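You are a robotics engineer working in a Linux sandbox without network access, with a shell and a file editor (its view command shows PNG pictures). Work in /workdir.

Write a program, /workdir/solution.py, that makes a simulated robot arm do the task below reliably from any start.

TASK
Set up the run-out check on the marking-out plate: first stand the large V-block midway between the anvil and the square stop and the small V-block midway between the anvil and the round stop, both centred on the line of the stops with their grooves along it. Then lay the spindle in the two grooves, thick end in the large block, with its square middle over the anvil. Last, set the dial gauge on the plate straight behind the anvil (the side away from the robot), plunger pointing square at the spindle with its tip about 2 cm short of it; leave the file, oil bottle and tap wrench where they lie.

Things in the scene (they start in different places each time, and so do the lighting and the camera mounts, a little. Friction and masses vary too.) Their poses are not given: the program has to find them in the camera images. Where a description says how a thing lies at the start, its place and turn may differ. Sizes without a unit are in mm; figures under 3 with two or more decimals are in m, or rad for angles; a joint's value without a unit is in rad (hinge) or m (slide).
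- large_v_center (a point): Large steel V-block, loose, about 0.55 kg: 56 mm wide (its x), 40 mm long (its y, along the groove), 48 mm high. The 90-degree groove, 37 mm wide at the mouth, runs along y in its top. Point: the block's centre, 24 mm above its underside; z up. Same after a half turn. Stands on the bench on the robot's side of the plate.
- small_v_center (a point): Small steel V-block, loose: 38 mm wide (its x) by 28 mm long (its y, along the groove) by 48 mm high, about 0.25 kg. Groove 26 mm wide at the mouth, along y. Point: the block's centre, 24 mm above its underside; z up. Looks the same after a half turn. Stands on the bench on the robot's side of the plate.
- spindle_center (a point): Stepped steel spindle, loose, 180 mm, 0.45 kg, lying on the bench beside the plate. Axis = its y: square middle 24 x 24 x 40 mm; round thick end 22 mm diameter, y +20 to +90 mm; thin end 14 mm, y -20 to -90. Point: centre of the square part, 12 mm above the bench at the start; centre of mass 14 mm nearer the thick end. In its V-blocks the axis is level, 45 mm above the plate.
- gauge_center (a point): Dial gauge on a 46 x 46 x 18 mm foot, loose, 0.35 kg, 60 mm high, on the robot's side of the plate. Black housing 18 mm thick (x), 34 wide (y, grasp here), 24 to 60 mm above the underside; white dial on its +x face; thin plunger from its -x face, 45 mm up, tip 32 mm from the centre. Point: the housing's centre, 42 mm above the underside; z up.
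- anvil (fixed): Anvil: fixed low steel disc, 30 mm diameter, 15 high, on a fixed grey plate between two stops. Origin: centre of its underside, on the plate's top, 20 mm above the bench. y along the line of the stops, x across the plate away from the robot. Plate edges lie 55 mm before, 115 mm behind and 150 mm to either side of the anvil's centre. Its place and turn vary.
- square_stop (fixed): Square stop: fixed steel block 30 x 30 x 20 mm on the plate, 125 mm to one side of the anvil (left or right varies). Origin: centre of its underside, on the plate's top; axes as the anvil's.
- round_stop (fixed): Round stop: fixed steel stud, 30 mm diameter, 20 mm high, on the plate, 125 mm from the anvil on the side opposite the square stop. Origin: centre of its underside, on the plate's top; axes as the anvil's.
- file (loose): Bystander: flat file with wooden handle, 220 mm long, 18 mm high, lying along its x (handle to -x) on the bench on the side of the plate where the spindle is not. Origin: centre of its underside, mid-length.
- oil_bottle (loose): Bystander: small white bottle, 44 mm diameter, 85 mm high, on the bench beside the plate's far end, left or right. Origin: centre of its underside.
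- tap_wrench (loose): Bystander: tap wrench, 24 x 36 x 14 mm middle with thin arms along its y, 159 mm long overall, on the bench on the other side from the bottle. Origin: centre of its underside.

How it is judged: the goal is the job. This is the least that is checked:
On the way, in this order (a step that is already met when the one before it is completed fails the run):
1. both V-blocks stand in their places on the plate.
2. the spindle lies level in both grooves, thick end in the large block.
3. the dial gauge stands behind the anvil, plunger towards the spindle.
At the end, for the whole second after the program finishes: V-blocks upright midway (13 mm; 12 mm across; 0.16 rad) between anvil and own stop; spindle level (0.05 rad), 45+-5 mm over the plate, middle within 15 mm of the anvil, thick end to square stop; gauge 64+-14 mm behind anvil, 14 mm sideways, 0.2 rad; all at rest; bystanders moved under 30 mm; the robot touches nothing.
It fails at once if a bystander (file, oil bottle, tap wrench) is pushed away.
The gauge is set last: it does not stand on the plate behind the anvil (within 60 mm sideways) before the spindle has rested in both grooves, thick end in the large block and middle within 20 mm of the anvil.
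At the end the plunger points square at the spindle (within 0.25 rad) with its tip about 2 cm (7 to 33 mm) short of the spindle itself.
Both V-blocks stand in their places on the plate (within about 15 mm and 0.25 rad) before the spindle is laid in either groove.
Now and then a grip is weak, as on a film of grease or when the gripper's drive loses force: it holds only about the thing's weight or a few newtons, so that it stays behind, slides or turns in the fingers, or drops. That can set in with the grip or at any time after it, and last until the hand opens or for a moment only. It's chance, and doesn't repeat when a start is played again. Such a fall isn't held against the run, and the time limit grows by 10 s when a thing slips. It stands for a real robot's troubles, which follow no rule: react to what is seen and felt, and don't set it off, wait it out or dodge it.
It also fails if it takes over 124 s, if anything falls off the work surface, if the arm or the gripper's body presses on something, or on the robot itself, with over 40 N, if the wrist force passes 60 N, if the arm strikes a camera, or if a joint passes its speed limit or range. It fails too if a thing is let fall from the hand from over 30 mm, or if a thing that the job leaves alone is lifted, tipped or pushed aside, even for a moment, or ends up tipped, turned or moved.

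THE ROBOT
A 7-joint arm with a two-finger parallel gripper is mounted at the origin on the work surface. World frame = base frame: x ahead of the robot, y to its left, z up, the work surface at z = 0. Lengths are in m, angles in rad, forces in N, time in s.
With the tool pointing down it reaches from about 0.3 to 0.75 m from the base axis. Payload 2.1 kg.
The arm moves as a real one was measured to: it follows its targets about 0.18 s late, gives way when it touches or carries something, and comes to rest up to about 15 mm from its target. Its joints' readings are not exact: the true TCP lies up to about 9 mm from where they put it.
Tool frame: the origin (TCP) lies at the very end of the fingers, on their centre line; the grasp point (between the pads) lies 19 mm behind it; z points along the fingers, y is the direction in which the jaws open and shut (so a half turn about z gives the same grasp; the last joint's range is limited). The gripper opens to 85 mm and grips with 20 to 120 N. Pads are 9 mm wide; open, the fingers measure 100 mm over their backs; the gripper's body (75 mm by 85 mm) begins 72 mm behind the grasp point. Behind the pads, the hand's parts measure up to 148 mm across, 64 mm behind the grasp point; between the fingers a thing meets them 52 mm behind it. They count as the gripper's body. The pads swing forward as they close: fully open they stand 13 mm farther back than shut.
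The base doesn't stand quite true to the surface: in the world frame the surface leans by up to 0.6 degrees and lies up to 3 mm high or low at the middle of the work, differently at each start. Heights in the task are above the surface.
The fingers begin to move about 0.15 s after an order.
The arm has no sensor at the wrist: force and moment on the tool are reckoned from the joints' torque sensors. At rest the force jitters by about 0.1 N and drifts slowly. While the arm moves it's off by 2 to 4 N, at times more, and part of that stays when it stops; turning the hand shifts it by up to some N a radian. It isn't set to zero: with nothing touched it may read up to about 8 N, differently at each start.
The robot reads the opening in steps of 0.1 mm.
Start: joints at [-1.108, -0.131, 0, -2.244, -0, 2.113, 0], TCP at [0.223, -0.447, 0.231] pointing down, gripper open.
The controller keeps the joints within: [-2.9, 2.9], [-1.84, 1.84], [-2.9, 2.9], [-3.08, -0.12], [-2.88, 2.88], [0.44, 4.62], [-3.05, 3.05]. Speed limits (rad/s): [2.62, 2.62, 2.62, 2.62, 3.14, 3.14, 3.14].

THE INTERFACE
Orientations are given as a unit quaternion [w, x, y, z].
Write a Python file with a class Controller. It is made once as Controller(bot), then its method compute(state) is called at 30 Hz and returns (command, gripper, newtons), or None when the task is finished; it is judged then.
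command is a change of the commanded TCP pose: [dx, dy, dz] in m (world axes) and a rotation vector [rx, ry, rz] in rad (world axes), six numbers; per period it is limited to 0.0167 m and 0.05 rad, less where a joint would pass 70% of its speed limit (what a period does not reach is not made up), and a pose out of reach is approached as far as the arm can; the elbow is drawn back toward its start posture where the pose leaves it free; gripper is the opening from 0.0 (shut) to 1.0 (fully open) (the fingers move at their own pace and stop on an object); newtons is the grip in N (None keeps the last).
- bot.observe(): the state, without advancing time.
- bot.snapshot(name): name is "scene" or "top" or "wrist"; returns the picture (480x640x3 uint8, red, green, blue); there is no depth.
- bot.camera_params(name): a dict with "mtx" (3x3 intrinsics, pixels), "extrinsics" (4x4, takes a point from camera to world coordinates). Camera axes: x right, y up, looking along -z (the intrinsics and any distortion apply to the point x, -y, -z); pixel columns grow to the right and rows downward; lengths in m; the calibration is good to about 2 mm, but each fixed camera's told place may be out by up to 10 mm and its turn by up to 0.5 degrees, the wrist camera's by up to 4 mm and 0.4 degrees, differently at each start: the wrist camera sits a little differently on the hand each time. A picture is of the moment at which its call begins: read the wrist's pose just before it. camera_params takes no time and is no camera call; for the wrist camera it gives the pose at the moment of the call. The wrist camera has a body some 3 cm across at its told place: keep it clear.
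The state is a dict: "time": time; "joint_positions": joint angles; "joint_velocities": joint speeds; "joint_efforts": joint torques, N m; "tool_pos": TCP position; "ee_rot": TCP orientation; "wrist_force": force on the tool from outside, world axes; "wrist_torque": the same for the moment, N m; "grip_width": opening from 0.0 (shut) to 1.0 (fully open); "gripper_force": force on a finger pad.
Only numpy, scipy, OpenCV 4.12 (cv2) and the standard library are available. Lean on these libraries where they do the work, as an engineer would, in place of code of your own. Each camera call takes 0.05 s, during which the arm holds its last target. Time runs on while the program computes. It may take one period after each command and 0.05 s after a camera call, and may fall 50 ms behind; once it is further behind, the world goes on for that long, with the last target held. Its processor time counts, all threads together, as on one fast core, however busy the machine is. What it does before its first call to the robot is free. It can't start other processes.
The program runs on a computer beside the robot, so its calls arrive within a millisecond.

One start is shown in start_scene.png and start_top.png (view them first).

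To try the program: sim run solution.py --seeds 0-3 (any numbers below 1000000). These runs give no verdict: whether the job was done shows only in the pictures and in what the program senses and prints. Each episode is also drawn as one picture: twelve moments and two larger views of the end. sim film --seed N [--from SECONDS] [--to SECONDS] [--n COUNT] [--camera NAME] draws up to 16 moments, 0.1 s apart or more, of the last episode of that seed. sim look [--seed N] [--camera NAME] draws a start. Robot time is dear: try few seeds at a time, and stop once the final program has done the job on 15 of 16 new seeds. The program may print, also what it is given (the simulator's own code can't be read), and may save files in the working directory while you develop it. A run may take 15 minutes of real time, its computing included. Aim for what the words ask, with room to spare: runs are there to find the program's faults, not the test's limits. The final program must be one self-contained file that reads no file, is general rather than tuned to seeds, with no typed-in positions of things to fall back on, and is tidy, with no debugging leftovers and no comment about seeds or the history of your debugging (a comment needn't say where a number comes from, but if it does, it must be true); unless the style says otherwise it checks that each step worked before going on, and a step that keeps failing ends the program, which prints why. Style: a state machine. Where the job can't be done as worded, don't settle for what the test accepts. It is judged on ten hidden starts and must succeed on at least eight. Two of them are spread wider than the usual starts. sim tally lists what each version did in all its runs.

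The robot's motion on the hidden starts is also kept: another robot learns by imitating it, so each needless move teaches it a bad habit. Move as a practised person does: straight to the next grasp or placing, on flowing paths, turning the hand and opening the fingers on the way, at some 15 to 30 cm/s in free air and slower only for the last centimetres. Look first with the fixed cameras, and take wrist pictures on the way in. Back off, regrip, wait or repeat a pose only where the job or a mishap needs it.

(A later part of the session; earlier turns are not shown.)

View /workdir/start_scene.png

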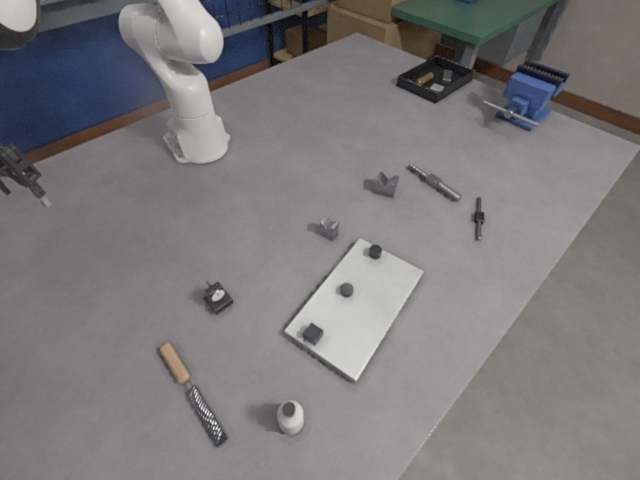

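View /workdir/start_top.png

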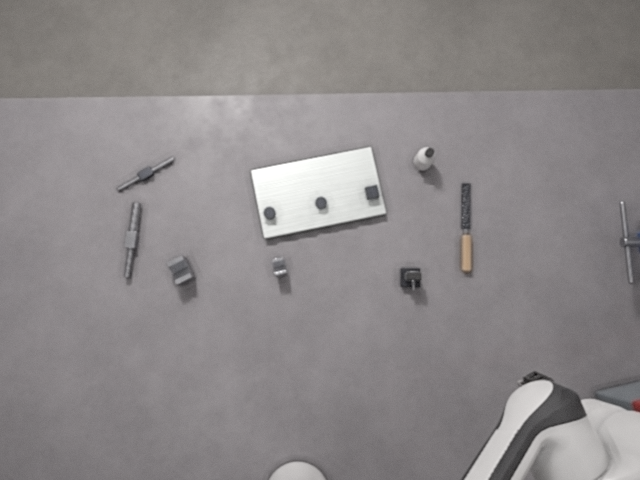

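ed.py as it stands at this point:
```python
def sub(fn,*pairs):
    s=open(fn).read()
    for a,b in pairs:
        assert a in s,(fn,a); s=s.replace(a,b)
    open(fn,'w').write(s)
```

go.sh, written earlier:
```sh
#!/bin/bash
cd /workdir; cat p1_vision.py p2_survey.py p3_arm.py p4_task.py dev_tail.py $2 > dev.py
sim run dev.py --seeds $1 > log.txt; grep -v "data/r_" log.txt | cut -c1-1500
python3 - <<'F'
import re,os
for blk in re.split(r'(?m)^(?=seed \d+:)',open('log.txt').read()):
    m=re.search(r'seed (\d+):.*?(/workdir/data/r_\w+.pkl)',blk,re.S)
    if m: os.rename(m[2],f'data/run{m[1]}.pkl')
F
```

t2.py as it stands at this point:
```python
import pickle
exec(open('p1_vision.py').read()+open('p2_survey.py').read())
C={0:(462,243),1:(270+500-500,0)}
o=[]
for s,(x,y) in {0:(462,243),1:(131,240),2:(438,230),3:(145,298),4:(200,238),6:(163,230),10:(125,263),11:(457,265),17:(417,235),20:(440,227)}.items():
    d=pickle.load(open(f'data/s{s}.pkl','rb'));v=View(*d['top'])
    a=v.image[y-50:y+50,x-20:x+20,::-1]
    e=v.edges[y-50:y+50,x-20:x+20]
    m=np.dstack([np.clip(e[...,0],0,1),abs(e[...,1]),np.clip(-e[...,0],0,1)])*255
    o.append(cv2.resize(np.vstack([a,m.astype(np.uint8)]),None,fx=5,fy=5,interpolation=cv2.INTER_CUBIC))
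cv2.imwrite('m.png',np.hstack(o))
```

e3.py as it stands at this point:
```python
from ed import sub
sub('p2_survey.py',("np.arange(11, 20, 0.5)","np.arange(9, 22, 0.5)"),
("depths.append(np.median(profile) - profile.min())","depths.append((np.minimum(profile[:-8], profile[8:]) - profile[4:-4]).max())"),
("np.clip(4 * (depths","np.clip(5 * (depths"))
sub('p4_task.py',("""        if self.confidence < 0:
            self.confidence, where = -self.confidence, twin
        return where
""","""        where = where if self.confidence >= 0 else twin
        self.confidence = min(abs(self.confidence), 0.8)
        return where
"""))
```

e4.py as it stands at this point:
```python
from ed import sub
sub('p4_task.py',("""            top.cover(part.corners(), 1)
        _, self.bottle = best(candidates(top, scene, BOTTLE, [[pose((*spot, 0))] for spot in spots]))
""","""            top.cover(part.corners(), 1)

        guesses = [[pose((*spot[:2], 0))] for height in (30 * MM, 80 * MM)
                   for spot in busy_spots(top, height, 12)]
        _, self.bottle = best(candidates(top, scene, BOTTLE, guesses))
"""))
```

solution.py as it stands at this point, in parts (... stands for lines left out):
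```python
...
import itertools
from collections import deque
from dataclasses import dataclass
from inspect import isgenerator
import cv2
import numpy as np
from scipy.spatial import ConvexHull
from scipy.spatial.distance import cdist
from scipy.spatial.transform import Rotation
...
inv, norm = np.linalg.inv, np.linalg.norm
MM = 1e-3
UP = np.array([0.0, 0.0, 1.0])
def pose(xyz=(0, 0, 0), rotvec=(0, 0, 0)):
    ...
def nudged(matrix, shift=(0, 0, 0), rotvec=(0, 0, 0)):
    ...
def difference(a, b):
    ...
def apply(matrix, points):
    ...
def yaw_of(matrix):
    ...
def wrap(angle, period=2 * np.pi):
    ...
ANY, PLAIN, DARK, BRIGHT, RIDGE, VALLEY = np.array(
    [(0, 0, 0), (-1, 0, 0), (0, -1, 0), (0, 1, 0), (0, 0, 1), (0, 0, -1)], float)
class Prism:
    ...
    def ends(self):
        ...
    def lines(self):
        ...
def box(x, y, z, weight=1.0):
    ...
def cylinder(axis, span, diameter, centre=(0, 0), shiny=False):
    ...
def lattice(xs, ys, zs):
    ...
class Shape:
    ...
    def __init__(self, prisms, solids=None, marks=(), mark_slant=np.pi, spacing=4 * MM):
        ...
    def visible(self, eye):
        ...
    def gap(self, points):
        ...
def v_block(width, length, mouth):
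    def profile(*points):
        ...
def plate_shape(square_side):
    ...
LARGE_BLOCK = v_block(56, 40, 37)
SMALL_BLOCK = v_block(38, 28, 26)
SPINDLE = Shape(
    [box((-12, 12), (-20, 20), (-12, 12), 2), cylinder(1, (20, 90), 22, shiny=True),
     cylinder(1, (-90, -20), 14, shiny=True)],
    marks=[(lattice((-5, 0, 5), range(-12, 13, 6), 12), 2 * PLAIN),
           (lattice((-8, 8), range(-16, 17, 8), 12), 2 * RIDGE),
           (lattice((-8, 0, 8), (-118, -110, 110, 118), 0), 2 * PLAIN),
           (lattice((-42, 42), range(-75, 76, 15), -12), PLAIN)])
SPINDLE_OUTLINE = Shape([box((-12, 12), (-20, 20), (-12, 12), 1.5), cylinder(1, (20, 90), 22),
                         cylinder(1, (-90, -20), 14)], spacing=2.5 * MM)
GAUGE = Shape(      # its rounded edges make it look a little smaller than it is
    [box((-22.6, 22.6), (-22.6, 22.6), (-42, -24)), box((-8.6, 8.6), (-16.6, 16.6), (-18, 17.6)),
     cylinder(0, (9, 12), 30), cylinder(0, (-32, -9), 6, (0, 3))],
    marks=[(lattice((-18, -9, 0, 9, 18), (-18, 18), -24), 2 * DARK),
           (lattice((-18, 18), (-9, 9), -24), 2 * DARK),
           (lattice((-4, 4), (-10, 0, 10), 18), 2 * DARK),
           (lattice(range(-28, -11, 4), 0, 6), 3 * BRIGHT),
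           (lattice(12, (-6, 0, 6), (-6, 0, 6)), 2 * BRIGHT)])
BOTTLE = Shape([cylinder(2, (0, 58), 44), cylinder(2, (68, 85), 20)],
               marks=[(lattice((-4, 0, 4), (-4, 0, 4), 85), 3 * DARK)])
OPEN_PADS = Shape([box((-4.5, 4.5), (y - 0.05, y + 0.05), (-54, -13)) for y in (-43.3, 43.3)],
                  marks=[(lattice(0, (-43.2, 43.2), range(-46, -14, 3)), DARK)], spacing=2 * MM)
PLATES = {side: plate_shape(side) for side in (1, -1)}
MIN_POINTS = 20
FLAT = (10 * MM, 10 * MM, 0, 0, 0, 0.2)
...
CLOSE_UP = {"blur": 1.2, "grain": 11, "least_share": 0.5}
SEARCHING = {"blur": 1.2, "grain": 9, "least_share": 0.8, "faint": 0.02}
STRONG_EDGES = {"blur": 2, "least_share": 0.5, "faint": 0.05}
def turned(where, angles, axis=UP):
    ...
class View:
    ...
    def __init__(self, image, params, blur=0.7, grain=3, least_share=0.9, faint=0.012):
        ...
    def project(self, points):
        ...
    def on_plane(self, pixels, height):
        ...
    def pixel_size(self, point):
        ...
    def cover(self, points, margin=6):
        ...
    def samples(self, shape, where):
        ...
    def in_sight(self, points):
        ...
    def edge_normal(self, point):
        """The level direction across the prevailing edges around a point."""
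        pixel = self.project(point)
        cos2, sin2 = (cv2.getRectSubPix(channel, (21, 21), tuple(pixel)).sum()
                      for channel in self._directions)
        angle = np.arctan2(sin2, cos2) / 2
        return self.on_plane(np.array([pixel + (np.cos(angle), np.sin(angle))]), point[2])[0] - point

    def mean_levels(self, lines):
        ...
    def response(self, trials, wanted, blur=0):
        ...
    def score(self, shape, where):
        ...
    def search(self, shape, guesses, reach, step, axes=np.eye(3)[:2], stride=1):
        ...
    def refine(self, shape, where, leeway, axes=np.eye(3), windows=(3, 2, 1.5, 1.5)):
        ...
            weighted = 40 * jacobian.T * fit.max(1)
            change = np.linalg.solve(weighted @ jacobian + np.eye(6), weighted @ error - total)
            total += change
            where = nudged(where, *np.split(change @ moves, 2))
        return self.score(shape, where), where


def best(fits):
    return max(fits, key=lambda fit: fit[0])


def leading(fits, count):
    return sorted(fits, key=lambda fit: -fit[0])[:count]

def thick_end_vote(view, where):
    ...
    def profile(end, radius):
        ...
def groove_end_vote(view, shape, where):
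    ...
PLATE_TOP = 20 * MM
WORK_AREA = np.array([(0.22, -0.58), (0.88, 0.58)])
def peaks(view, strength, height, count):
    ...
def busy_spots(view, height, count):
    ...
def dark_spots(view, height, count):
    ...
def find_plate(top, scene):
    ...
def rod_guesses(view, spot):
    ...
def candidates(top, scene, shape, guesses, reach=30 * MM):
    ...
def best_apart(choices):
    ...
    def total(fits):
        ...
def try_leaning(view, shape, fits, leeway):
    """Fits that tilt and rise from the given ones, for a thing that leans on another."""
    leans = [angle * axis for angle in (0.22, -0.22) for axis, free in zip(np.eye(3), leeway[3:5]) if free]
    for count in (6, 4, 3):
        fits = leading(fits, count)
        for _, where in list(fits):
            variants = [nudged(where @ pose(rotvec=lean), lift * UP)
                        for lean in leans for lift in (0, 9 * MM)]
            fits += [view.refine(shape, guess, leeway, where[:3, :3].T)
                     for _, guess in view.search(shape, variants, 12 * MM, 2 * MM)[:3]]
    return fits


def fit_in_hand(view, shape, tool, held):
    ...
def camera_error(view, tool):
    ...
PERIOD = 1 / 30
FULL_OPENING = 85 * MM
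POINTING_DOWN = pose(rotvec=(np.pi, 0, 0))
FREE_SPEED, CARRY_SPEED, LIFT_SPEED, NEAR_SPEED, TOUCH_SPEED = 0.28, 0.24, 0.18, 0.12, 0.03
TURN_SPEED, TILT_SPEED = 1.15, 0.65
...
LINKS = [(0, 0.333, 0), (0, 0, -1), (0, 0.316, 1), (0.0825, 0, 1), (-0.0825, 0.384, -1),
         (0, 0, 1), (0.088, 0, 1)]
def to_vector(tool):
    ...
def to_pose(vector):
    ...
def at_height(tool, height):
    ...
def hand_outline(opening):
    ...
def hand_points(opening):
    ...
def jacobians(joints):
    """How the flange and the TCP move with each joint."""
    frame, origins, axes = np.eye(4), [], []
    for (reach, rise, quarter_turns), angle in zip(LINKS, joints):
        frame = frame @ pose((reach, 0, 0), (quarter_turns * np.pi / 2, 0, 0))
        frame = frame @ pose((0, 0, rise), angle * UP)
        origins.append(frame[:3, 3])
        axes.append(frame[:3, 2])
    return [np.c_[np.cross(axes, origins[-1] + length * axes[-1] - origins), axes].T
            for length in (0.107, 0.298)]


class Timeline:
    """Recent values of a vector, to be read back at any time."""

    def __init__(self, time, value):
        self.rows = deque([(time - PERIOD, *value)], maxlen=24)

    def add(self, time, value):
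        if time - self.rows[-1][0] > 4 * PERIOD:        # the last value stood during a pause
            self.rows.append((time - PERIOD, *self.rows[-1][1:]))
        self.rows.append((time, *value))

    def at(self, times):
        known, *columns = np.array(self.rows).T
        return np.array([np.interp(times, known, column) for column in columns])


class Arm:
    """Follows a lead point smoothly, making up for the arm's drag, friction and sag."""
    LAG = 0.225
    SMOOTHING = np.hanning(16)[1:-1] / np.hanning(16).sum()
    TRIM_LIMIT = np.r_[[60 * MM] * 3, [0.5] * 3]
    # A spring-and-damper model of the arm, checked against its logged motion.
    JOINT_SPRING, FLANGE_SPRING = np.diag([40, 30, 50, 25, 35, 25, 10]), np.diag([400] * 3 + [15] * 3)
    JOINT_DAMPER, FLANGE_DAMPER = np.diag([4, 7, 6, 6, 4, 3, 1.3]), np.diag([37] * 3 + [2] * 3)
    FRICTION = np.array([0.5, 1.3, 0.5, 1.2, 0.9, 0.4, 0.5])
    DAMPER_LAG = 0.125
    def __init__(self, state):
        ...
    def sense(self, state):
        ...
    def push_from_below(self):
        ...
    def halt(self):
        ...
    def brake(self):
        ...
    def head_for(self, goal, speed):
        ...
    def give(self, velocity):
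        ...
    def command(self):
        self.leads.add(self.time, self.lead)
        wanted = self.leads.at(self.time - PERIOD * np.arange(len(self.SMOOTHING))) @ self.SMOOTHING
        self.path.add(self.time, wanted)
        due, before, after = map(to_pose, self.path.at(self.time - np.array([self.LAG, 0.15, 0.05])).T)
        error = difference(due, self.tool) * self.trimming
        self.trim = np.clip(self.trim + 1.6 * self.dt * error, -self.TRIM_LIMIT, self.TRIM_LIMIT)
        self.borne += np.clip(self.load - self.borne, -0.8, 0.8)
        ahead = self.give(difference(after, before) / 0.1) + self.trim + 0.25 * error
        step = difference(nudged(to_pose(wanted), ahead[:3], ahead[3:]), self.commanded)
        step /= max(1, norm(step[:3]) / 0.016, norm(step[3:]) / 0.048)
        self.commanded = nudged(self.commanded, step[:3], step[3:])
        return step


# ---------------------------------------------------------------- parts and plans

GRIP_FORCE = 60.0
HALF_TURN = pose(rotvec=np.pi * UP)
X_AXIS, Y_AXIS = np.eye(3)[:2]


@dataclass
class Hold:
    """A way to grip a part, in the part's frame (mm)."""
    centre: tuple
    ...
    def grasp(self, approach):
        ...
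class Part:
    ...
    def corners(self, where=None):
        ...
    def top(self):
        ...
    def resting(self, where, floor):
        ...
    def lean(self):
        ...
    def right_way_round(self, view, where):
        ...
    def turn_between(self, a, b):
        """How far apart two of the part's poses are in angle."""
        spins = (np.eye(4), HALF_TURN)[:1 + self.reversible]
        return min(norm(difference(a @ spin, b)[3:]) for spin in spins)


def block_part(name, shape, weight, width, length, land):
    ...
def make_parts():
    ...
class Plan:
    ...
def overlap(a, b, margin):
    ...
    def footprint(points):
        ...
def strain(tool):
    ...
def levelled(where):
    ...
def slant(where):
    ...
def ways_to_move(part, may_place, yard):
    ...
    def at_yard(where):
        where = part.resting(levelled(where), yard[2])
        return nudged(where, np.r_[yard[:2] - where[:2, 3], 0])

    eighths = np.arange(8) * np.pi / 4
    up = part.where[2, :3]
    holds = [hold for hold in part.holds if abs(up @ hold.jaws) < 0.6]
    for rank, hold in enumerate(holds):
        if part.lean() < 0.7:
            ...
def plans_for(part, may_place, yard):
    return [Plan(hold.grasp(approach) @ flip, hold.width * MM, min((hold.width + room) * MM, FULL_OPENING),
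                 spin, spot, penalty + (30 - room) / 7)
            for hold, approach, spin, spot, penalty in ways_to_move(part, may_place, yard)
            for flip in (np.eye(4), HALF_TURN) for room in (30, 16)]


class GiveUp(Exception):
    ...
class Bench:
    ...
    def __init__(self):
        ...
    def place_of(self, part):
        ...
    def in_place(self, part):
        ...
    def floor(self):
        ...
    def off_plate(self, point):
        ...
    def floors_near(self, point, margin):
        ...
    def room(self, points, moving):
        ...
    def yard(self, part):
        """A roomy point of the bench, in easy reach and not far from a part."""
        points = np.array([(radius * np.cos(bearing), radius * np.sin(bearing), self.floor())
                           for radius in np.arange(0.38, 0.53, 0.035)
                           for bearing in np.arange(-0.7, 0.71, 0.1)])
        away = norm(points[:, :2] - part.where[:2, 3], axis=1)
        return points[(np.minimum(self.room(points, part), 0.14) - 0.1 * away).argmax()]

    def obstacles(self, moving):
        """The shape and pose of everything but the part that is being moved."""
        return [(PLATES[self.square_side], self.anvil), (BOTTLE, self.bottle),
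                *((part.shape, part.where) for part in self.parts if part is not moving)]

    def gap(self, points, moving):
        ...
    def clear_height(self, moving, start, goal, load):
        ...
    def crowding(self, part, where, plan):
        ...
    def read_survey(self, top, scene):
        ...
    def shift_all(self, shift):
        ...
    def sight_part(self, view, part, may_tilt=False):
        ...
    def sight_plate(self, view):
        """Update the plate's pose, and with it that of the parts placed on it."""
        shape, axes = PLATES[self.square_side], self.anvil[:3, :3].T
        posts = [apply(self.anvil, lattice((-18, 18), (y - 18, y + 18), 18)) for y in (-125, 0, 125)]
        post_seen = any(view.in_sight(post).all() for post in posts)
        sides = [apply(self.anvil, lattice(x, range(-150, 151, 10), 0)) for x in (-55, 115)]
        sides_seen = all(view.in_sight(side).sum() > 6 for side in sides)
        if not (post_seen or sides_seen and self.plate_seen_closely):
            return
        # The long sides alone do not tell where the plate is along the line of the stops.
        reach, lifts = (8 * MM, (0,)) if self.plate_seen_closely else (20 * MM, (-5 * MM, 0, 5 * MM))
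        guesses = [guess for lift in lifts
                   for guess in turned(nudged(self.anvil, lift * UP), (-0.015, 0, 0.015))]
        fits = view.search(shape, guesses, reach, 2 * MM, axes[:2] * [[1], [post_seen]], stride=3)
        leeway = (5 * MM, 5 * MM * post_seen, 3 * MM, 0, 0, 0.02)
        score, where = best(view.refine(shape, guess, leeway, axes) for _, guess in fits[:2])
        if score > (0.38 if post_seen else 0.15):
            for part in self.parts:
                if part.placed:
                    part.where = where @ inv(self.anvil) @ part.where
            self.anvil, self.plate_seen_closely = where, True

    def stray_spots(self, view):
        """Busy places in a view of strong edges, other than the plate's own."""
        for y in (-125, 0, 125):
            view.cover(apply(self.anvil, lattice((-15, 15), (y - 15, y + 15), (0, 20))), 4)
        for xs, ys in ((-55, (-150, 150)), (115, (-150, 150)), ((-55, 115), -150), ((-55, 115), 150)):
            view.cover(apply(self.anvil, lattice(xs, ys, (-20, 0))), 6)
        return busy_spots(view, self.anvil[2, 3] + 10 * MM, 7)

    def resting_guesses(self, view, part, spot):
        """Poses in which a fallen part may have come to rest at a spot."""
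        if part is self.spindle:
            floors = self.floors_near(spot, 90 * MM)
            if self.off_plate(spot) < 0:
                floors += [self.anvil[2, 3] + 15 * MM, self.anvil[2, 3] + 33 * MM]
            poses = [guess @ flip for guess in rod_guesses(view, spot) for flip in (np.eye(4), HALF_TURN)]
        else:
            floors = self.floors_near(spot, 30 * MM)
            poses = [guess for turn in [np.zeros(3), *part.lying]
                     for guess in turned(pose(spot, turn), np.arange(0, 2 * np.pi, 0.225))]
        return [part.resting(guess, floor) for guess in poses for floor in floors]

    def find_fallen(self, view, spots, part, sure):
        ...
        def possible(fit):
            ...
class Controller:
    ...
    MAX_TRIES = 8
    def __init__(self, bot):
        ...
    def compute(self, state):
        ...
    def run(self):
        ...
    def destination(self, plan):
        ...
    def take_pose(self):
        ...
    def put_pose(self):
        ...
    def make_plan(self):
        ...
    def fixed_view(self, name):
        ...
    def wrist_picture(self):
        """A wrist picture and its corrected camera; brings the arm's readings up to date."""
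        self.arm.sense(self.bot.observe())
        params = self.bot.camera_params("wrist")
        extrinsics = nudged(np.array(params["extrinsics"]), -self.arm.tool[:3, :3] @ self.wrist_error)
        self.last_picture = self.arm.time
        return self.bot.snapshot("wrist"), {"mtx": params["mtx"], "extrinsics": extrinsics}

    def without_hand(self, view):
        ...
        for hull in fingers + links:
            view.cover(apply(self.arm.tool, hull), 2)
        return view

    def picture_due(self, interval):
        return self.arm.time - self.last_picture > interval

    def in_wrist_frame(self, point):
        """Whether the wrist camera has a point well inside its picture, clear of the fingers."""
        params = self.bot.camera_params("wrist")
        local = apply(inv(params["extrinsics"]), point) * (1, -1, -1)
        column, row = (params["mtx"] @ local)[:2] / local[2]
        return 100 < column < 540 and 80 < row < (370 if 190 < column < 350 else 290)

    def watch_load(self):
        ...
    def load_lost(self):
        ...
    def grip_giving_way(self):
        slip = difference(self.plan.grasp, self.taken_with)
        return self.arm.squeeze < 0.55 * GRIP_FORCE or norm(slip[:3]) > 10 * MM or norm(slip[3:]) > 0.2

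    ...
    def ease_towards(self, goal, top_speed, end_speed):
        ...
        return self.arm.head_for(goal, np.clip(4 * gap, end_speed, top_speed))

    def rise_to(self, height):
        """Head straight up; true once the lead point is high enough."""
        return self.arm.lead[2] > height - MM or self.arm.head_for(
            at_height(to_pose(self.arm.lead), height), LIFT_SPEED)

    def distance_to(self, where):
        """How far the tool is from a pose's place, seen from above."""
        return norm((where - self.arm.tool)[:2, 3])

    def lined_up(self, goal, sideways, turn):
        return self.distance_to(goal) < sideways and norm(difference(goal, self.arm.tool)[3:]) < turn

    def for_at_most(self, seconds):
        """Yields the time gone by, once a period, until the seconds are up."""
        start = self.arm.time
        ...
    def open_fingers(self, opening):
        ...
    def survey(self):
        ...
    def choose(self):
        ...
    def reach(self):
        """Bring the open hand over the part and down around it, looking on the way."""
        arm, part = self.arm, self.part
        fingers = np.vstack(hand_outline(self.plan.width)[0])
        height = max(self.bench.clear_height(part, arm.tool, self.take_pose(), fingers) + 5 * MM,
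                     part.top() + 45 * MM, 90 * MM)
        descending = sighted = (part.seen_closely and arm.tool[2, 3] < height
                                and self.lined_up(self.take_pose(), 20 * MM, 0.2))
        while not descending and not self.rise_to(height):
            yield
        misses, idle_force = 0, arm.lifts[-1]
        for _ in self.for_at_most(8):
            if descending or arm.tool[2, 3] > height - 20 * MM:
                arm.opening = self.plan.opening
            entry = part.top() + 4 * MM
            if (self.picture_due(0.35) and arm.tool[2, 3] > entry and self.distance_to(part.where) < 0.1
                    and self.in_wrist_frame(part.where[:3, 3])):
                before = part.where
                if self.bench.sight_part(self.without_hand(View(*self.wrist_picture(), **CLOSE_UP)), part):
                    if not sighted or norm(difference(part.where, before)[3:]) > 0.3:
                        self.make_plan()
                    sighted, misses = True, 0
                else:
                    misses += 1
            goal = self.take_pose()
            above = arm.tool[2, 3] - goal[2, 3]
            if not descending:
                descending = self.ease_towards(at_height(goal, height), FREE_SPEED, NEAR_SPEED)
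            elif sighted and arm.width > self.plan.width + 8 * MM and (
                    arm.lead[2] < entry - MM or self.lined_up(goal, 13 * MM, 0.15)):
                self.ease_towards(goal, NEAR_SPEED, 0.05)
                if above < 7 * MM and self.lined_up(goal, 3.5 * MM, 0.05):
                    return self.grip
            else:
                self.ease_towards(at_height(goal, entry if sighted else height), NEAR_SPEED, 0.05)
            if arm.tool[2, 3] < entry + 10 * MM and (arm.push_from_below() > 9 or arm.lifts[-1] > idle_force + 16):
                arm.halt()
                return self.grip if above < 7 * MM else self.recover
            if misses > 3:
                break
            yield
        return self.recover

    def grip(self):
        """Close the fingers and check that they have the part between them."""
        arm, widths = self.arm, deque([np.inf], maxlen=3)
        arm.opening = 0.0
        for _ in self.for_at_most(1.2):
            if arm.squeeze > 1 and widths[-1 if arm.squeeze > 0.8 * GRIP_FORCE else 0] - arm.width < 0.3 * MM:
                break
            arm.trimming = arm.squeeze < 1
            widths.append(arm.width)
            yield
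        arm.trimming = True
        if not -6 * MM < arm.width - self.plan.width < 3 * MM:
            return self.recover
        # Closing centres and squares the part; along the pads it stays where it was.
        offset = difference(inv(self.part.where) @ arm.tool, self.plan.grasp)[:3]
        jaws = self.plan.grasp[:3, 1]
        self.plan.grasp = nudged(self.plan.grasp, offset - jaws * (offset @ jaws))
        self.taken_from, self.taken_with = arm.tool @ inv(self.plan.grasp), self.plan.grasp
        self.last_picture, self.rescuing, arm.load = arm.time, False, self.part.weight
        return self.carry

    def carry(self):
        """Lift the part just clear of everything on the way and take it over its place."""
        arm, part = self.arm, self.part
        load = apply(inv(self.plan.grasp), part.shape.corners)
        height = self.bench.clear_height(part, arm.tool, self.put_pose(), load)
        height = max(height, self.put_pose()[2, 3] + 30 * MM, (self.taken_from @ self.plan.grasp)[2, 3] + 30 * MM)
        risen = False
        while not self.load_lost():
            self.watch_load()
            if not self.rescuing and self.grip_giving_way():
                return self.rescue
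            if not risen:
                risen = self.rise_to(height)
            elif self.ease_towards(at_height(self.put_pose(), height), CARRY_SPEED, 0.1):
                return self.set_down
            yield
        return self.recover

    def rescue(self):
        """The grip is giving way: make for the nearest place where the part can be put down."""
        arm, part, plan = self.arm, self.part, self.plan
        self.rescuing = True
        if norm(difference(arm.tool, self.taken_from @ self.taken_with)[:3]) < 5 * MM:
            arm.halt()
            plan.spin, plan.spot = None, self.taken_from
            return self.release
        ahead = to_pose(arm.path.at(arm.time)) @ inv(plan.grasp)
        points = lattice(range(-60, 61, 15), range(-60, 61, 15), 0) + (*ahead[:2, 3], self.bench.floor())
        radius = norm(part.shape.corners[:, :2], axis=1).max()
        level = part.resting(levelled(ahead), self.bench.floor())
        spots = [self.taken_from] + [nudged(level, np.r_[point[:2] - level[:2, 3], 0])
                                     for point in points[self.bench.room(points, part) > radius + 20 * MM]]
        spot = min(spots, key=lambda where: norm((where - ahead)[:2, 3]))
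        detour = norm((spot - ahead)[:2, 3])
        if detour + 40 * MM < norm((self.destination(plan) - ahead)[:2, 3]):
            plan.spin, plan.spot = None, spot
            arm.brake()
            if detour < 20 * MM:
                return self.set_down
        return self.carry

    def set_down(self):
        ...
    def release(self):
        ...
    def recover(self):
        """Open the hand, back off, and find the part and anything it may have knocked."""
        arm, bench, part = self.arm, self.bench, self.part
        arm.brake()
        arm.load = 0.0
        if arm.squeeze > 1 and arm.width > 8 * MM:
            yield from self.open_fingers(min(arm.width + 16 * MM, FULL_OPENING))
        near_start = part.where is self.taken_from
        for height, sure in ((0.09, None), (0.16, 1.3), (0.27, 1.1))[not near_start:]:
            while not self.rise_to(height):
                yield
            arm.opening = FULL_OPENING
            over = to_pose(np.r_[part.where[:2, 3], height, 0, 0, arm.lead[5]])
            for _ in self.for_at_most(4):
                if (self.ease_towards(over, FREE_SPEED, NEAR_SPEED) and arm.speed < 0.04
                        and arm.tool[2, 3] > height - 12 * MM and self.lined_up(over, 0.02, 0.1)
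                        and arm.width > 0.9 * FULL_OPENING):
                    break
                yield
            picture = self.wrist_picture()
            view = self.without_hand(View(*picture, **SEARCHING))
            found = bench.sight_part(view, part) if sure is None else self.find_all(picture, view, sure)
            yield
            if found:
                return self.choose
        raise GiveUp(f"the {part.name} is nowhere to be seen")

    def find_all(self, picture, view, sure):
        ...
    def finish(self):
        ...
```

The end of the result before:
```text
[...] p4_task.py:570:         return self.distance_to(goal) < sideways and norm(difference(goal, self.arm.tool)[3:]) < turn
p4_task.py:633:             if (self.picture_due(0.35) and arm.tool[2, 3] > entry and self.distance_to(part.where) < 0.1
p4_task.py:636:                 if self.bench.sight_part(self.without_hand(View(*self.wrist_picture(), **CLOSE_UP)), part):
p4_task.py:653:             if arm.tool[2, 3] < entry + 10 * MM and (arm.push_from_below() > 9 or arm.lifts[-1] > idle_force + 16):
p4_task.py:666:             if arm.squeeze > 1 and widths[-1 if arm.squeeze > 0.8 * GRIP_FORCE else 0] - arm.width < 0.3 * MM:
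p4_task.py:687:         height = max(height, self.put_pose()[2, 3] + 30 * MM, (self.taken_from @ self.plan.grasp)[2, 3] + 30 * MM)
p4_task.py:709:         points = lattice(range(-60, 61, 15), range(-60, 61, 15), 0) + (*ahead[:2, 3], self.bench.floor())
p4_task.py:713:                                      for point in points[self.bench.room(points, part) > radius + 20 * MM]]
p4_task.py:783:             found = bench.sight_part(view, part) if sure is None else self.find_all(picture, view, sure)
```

```bash
cd /workdir; cat > e7.py <<'EOF'
from ed import sub
sub('p1_vision.py',("""        return self.on_plane(np.array([pixel + (np.cos(angle), np.sin(angle))]), point[2])[0] - point
""","""        beside = pixel + (np.cos(angle), np.sin(angle))
        return self.on_plane(beside[None], point[2])[0] - point
"""))
sub('p2_survey.py',("""    leans = [angle * axis for angle in (0.22, -0.22) for axis, free in zip(np.eye(3), leeway[3:5]) if free]
""","""    hinges = [axis for axis, free in zip(np.eye(3), leeway[3:5]) if free]
    leans = [angle * axis for angle in (0.22, -0.22) for axis in hinges]
"""),("def best(fits):","\ndef best(fits):"[1:]))
sub('p3_arm.py',("""    JOINT_SPRING, FLANGE_SPRING = np.diag([40, 30, 50, 25, 35, 25, 10]), np.diag([400] * 3 + [15] * 3)
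    JOINT_DAMPER, FLANGE_DAMPER = np.diag([4, 7, 6, 6, 4, 3, 1.3]), np.diag([37] * 3 + [2] * 3)
""","""    JOINT_SPRING = np.diag([40, 30, 50, 25, 35, 25, 10])
    JOINT_DAMPER = np.diag([4, 7, 6, 6, 4, 3, 1.3])
    FLANGE_SPRING = np.diag([400] * 3 + [15] * 3)
    FLANGE_DAMPER = np.diag([37] * 3 + [2] * 3)
"""),
("""        due, before, after = map(to_pose, self.path.at(self.time - np.array([self.LAG, 0.15, 0.05])).T)
""","""        due, before, after = (to_pose(self.path.at(self.time - ago))
                              for ago in (self.LAG, 0.15, 0.05))
"""))
sub('p4_task.py',("""    return [Plan(hold.grasp(approach) @ flip, hold.width * MM, min((hold.width + room) * MM, FULL_OPENING),
                 spin, spot, penalty + (30 - room) / 7)
""","""    \"\"\"Every way to move a part, with the hand either way round and more or less open.\"\"\"
    return [Plan(hold.grasp(approach) @ flip, hold.width * MM,
                 min((hold.width + room) * MM, FULL_OPENING), spin, spot, penalty + (30 - room) / 7)
"""),
("""        posts = [apply(self.anvil, lattice((-18, 18), (y - 18, y + 18), 18)) for y in (-125, 0, 125)]
        post_seen = any(view.in_sight(post).all() for post in posts)
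""","""        posts = [lattice((-18, 18), (y - 18, y + 18), 18) for y in (-125, 0, 125)]
        post_seen = any(view.in_sight(apply(self.anvil, post)).all() for post in posts)
"""),
("""        # The long sides alone do not tell where the plate is along the line of the stops.
        reach, lifts = (8 * MM, (0,)) if self.plate_seen_closely else (20 * MM, (-5 * MM, 0, 5 * MM))
        guesses = [guess for lift in lifts
                   for guess in turned(nudged(self.anvil, lift * UP), (-0.015, 0, 0.015))]
        fits = view.search(shape, guesses, reach, 2 * MM, axes[:2] * [[1], [post_seen]], stride=3)
""","""        reach, lifts = (8, (0,)) if self.plate_seen_closely else (20, (-5, 0, 5))
        guesses = [guess for lift in lifts
                   for guess in turned(nudged(self.anvil, lift * MM * UP), (-0.015, 0, 0.015))]
        # The long sides alone do not tell where the plate is along the line of the stops.
        slides = axes[:2] * [[1], [post_seen]]
        fits = view.search(shape, guesses, reach * MM, 2 * MM, slides, stride=3)
"""),
("""        for xs, ys in ((-55, (-150, 150)), (115, (-150, 150)), ((-55, 115), -150), ((-55, 115), 150)):
            view.cover(apply(self.anvil, lattice(xs, ys, (-20, 0))), 6)
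""","""        xs, ys = (-55, 115), (-150, 150)
        for side in [(x, ys) for x in xs] + [(xs, y) for y in ys]:
            view.cover(apply(self.anvil, lattice(*side, (-20, 0))), 6)
"""),
("[guess @ flip for guess in rod_guesses(view, spot) for flip in (np.eye(4), HALF_TURN)]","[guess @ flip for guess in rod_guesses(view, spot) for flip in BOTH_WAYS]"),
("(np.eye(4), HALF_TURN)","BOTH_WAYS"),
("X_AXIS, Y_AXIS = np","BOTH_WAYS = np.eye(4), HALF_TURN\nX_AXIS, Y_AXIS = np"),
("""        extrinsics = nudged(np.array(params["extrinsics"]), -self.arm.tool[:3, :3] @ self.wrist_error)
""","""        correction = -self.arm.tool[:3, :3] @ self.wrist_error
        extrinsics = nudged(np.array(params["extrinsics"]), correction)
"""),
("""        return self.arm.squeeze < 0.55 * GRIP_FORCE or norm(slip[:3]) > 10 * MM or norm(slip[3:]) > 0.2
""","""        slipped = norm(slip[:3]) > 10 * MM or norm(slip[3:]) > 0.2
        return slipped or self.arm.squeeze < 0.55 * GRIP_FORCE
"""),
("""        return self.distance_to(goal) < sideways and norm(difference(goal, self.arm.tool)[3:]) < turn
""","""        offset = difference(goal, self.arm.tool)
        return norm(offset[:2]) < sideways and norm(offset[3:]) < turn
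"""),
("""            if (self.picture_due(0.35) and arm.tool[2, 3] > entry and self.distance_to(part.where) < 0.1
                    and self.in_wrist_frame(part.where[:3, 3])):
                before = part.where
                if self.bench.sight_part(self.without_hand(View(*self.wrist_picture(), **CLOSE_UP)), part):
""","""            if self.picture_due(0.35) and arm.tool[2, 3] > entry and self.in_wrist_frame(part):
                before = part.where
                view = self.without_hand(View(*self.wrist_picture(), **CLOSE_UP))
                if self.bench.sight_part(view, part):
"""),
("""    def in_wrist_frame(self, point):
        \"\"\"Whether the wrist camera has a point well inside its picture, clear of the fingers.\"\"\"
""","""    def in_wrist_frame(self, part):
        \"\"\"Whether a part is near and well inside the wrist picture, clear of the fingers.\"\"\"
        if norm((part.where - self.arm.tool)[:2, 3]) > 0.1:
            return False
"""),("""inv(params["extrinsics"]), point)""","""inv(params["extrinsics"]), part.where[:3, 3])"""),
("""    def distance_to(self, where):
        \"\"\"How far the tool is from a pose's place, seen from above.\"\"\"
        return norm((where - self.arm.tool)[:2, 3])

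""",""),
("""            if arm.tool[2, 3] < entry + 10 * MM and (arm.push_from_below() > 9 or arm.lifts[-1] > idle_force + 16):
""","""            blocked = arm.push_from_below() > 9 or arm.lifts[-1] > idle_force + 16
            if blocked and arm.tool[2, 3] < entry + 10 * MM:
"""),
("""            if arm.squeeze > 1 and widths[-1 if arm.squeeze > 0.8 * GRIP_FORCE else 0] - arm.width < 0.3 * MM:
""","""            earlier = widths[-1] if arm.squeeze > 0.8 * GRIP_FORCE else widths[0]
            if arm.squeeze > 1 and earlier - arm.width < 0.3 * MM:
"""),
("""        height = self.bench.clear_height(part, arm.tool, self.put_pose(), load)
        height = max(height, self.put_pose()[2, 3] + 30 * MM, (self.taken_from @ self.plan.grasp)[2, 3] + 30 * MM)
""","""        ends = self.taken_from @ self.plan.grasp, self.put_pose()
        height = max(self.bench.clear_height(part, arm.tool, self.put_pose(), load),
                     *(end[2, 3] + 30 * MM for end in ends))
"""),
("""        points = lattice(range(-60, 61, 15), range(-60, 61, 15), 0) + (*ahead[:2, 3], self.bench.floor())
        radius = norm(part.shape.corners[:, :2], axis=1).max()
        level = part.resting(levelled(ahead), self.bench.floor())
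        spots = [self.taken_from] + [nudged(level, np.r_[point[:2] - level[:2, 3], 0])
                                     for point in points[self.bench.room(points, part) > radius + 20 * MM]]
        spot = min(spots, key=lambda where: norm((where - ahead)[:2, 3]))
""","""        spots = [self.taken_from, *self.bench.free_spots(part, ahead)]
        spot = min(spots, key=lambda where: norm((where - ahead)[:2, 3]))
"""),
("""    def obstacles(self, moving):""","""    def free_spots(self, part, near):
        \"\"\"Poses on bare bench, close to a given pose, in which there is room for a part.\"\"\"
        level = part.resting(levelled(near), self.floor())
        shifts = lattice(range(-60, 61, 15), range(-60, 61, 15), 0)
        room = self.room(shifts + (*near[:2, 3], self.floor()), part)
        radius = norm(part.shape.corners[:, :2], axis=1).max()
        return [nudged(level, shift) for shift in shifts[room > radius + 20 * MM]]

    def obstacles(self, moving):"""),
("""            found = bench.sight_part(view, part) if sure is None else self.find_all(picture, view, sure)
""","""            found = self.find_all(picture, view, sure) if sure else bench.sight_part(view, part)
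"""),
("""        near_start = part.where is self.taken_from
        for height, sure in ((0.09, None), (0.16, 1.3), (0.27, 1.1))[not near_start:]:
""","""        # Heights to look from, each with how sure of a find it must be.
        looks = [(0.16, 1.3), (0.27, 1.1)]
        if part.where is self.taken_from:       # it has most likely just stayed behind
            looks.insert(0, (0.09, None))
        for height, sure in looks:
"""))
EOF
python3 e7.py; cat p1_vision.py p2_survey.py p3_arm.py p4_task.py > solution.py; awk 'length>100{print FILENAME":"FNR": "$0}' p[1-4]*.py; grep -n "BOTH_WAYS\|distance_to" p4_task.py; ./go.sh 100-103
```

```text
7:BOTH_WAYS = np.eye(4), HALF_TURN
72:        spins = BOTH_WAYS[:1 + self.reversible]
148:            for spin in BOTH_WAYS[:may_place * (1 + part.reversible)]:
174:            for flip in BOTH_WAYS for room in (30, 16)]
396:            poses = [guess @ flip for guess in rod_guesses(view, spot) for flip in BOTH_WAYS]
seed 100: ran (30.65 s, 1.22 s of it while the program computed)
  peaks (forces smoothed over 0.04 s; joint_speed as a share of its limit): {'wrist_N': 10.38, 'joint_speed': 0.41}
    survey@0.0 reach:la0@1.4 grip@4.1 carry@4.5 set_down@6.1 release@7.5 reach:sm0@8.0 grip@10.2 carry@10.6 set_down@12.1 release@13.6 reach:sp0@14.1 grip@17.0 carry@17.4 set_down@19.8 release@21.2 reach:di0@21.6 grip@24.2 carry@24.6 set_down@26.5 release@28.2 finish@28.6 The run-out check is set up.
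    end@29.4 
    large V-block True 1 [  0.6 -63.2  24.4] 0.007; small V-block True 1 [ 0.3 63.  23.8] 0.032; spindle True 1 [ 1.   1.7 45. ] -3.139; dial gauge True 1 [65.6  0.3 39.6] -0.005; 
seed 101: ran (32.01 s, 1.16 s of it while the program computed)
  peaks (forces smoothed over 0.04 s; joint_speed as a share of its limit): {'wrist_N': 11.26, 'joint_speed': 0.48}
    survey@0.0 reach:la0@1.3 grip@4.3 carry@4.7 set_down@6.2 release@7.8 reach:sm0@8.3 grip@10.6 carry@11.0 set_down@12.7 release@14.1 reach:sp0@14.6 grip@17.8 carry@18.2 set_down@20.7 release@22.0 reach:di0@22.4 grip@25.3 carry@25.7 set_down@27.9 release@29.5 finish@30.0 The run-out check is set up.
    end@30.7 
    large V-block True 1 [ -0.  -63.7  25.4] -0.006; small V-block True 1 [ 0.3 63.5 24.1] 0.026; spindle True 1 [ 0.4 -0.1 46.1] 3.138; dial gauge True 1 [63.2  2.8 40.3] 0.038; 
seed 102: ran (30.78 s, 1.33 s of it while the program computed)
  peaks (forces smoothed over 0.04 s; joint_speed as a share of its limit): {'wrist_N': 10.9, 'joint_speed': 0.55}
    survey@0.0 reach:la0@1.5 grip@4.9 carry@5.3 set_down@6.5 release@7.7 reach:sm0@8.2 grip@10.3 carry@10.7 set_down@12.2 release@13.5 reach:sp0@14.0 grip@16.8 carry@17.2 set_down@19.4 release@20.8 reach:di0@21.2 grip@23.8 carry@24.2 set_down@26.7 release@28.3 finish@28.8 The run-out check is set up.
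    end@29.5 
    large V-block True 1 [ 1.2 62.3 24.2] 0.014; small V-block True 1 [  0.8 -64.1  22.1] 0.027; spindle True 1 [ 1.2 -0.3 42.6] 0.015; dial gauge True 1 [66.  -0.1 40.7] -0.002; 
seed 103: ran (31.7 s, 1.32 s of it while the program computed)
  peaks (forces smoothed over 0.04 s; joint_speed as a share of its limit): {'wrist_N': 10.93, 'joint_speed': 0.46}
    survey@0.0 reach:la0@1.5 grip@5.2 carry@5.6 set_down@6.8 release@8.0 reach:sm0@8.5 grip@10.7 carry@11.1 set_down@12.4 release@13.7 reach:sp0@14.2 grip@16.8 carry@17.2 set_down@19.4 release@21.0 reach:di0@21.4 grip@24.6 carry@25.1 set_down@27.7 release@29.2 finish@29.7 The run-out check is set up.
    end@30.4 
    large V-block True 1 [ 1.3 61.2 23.5] -3.129; small V-block True 1 [  0.3 -58.7  24.7] 3.128; spindle True 1 [ 0.3 -2.5 43.3] -0.018; dial gauge True 1 [64.8 -3.4 37.3] -0.027; 
seed 100 drawn, picture: /workdir/pics/film_52_100.png
seed 101 drawn, picture: /workdir/pics/film_52_101.png
seed 102 drawn, picture: /workdir/pics/film_52_102.png
seed 103 drawn, picture: /workdir/pics/film_52_103.png
4 run
```

```bash
cd /workdir; cat > ends.py <<'EOF'
import sys,glob,cv2,numpy as np,os
o=[]
for s in sys.argv[1:]:
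    f=max(glob.glob(f'pics/film_*_{s}.png'),key=os.path.getmtime);im=cv2.imread(f)[675:].copy();im=im[:,:1100];cv2.putText(im,s,(5,440),0,1,(0,255,255),2);o.append(cv2.resize(im,None,fx=.88,fy=.88,interpolation=cv2.INTER_AREA))
if len(o)%2:o.append(o[0]*0)
cv2.imwrite('m.png',np.vstack([np.hstack(o[i:i+2]) for i in range(0,len(o),2)]))
EOF
python3 ends.py 100 101 102 103; python3 show.py 101 v
```

View /workdir/m.png

View /workdir/v.png

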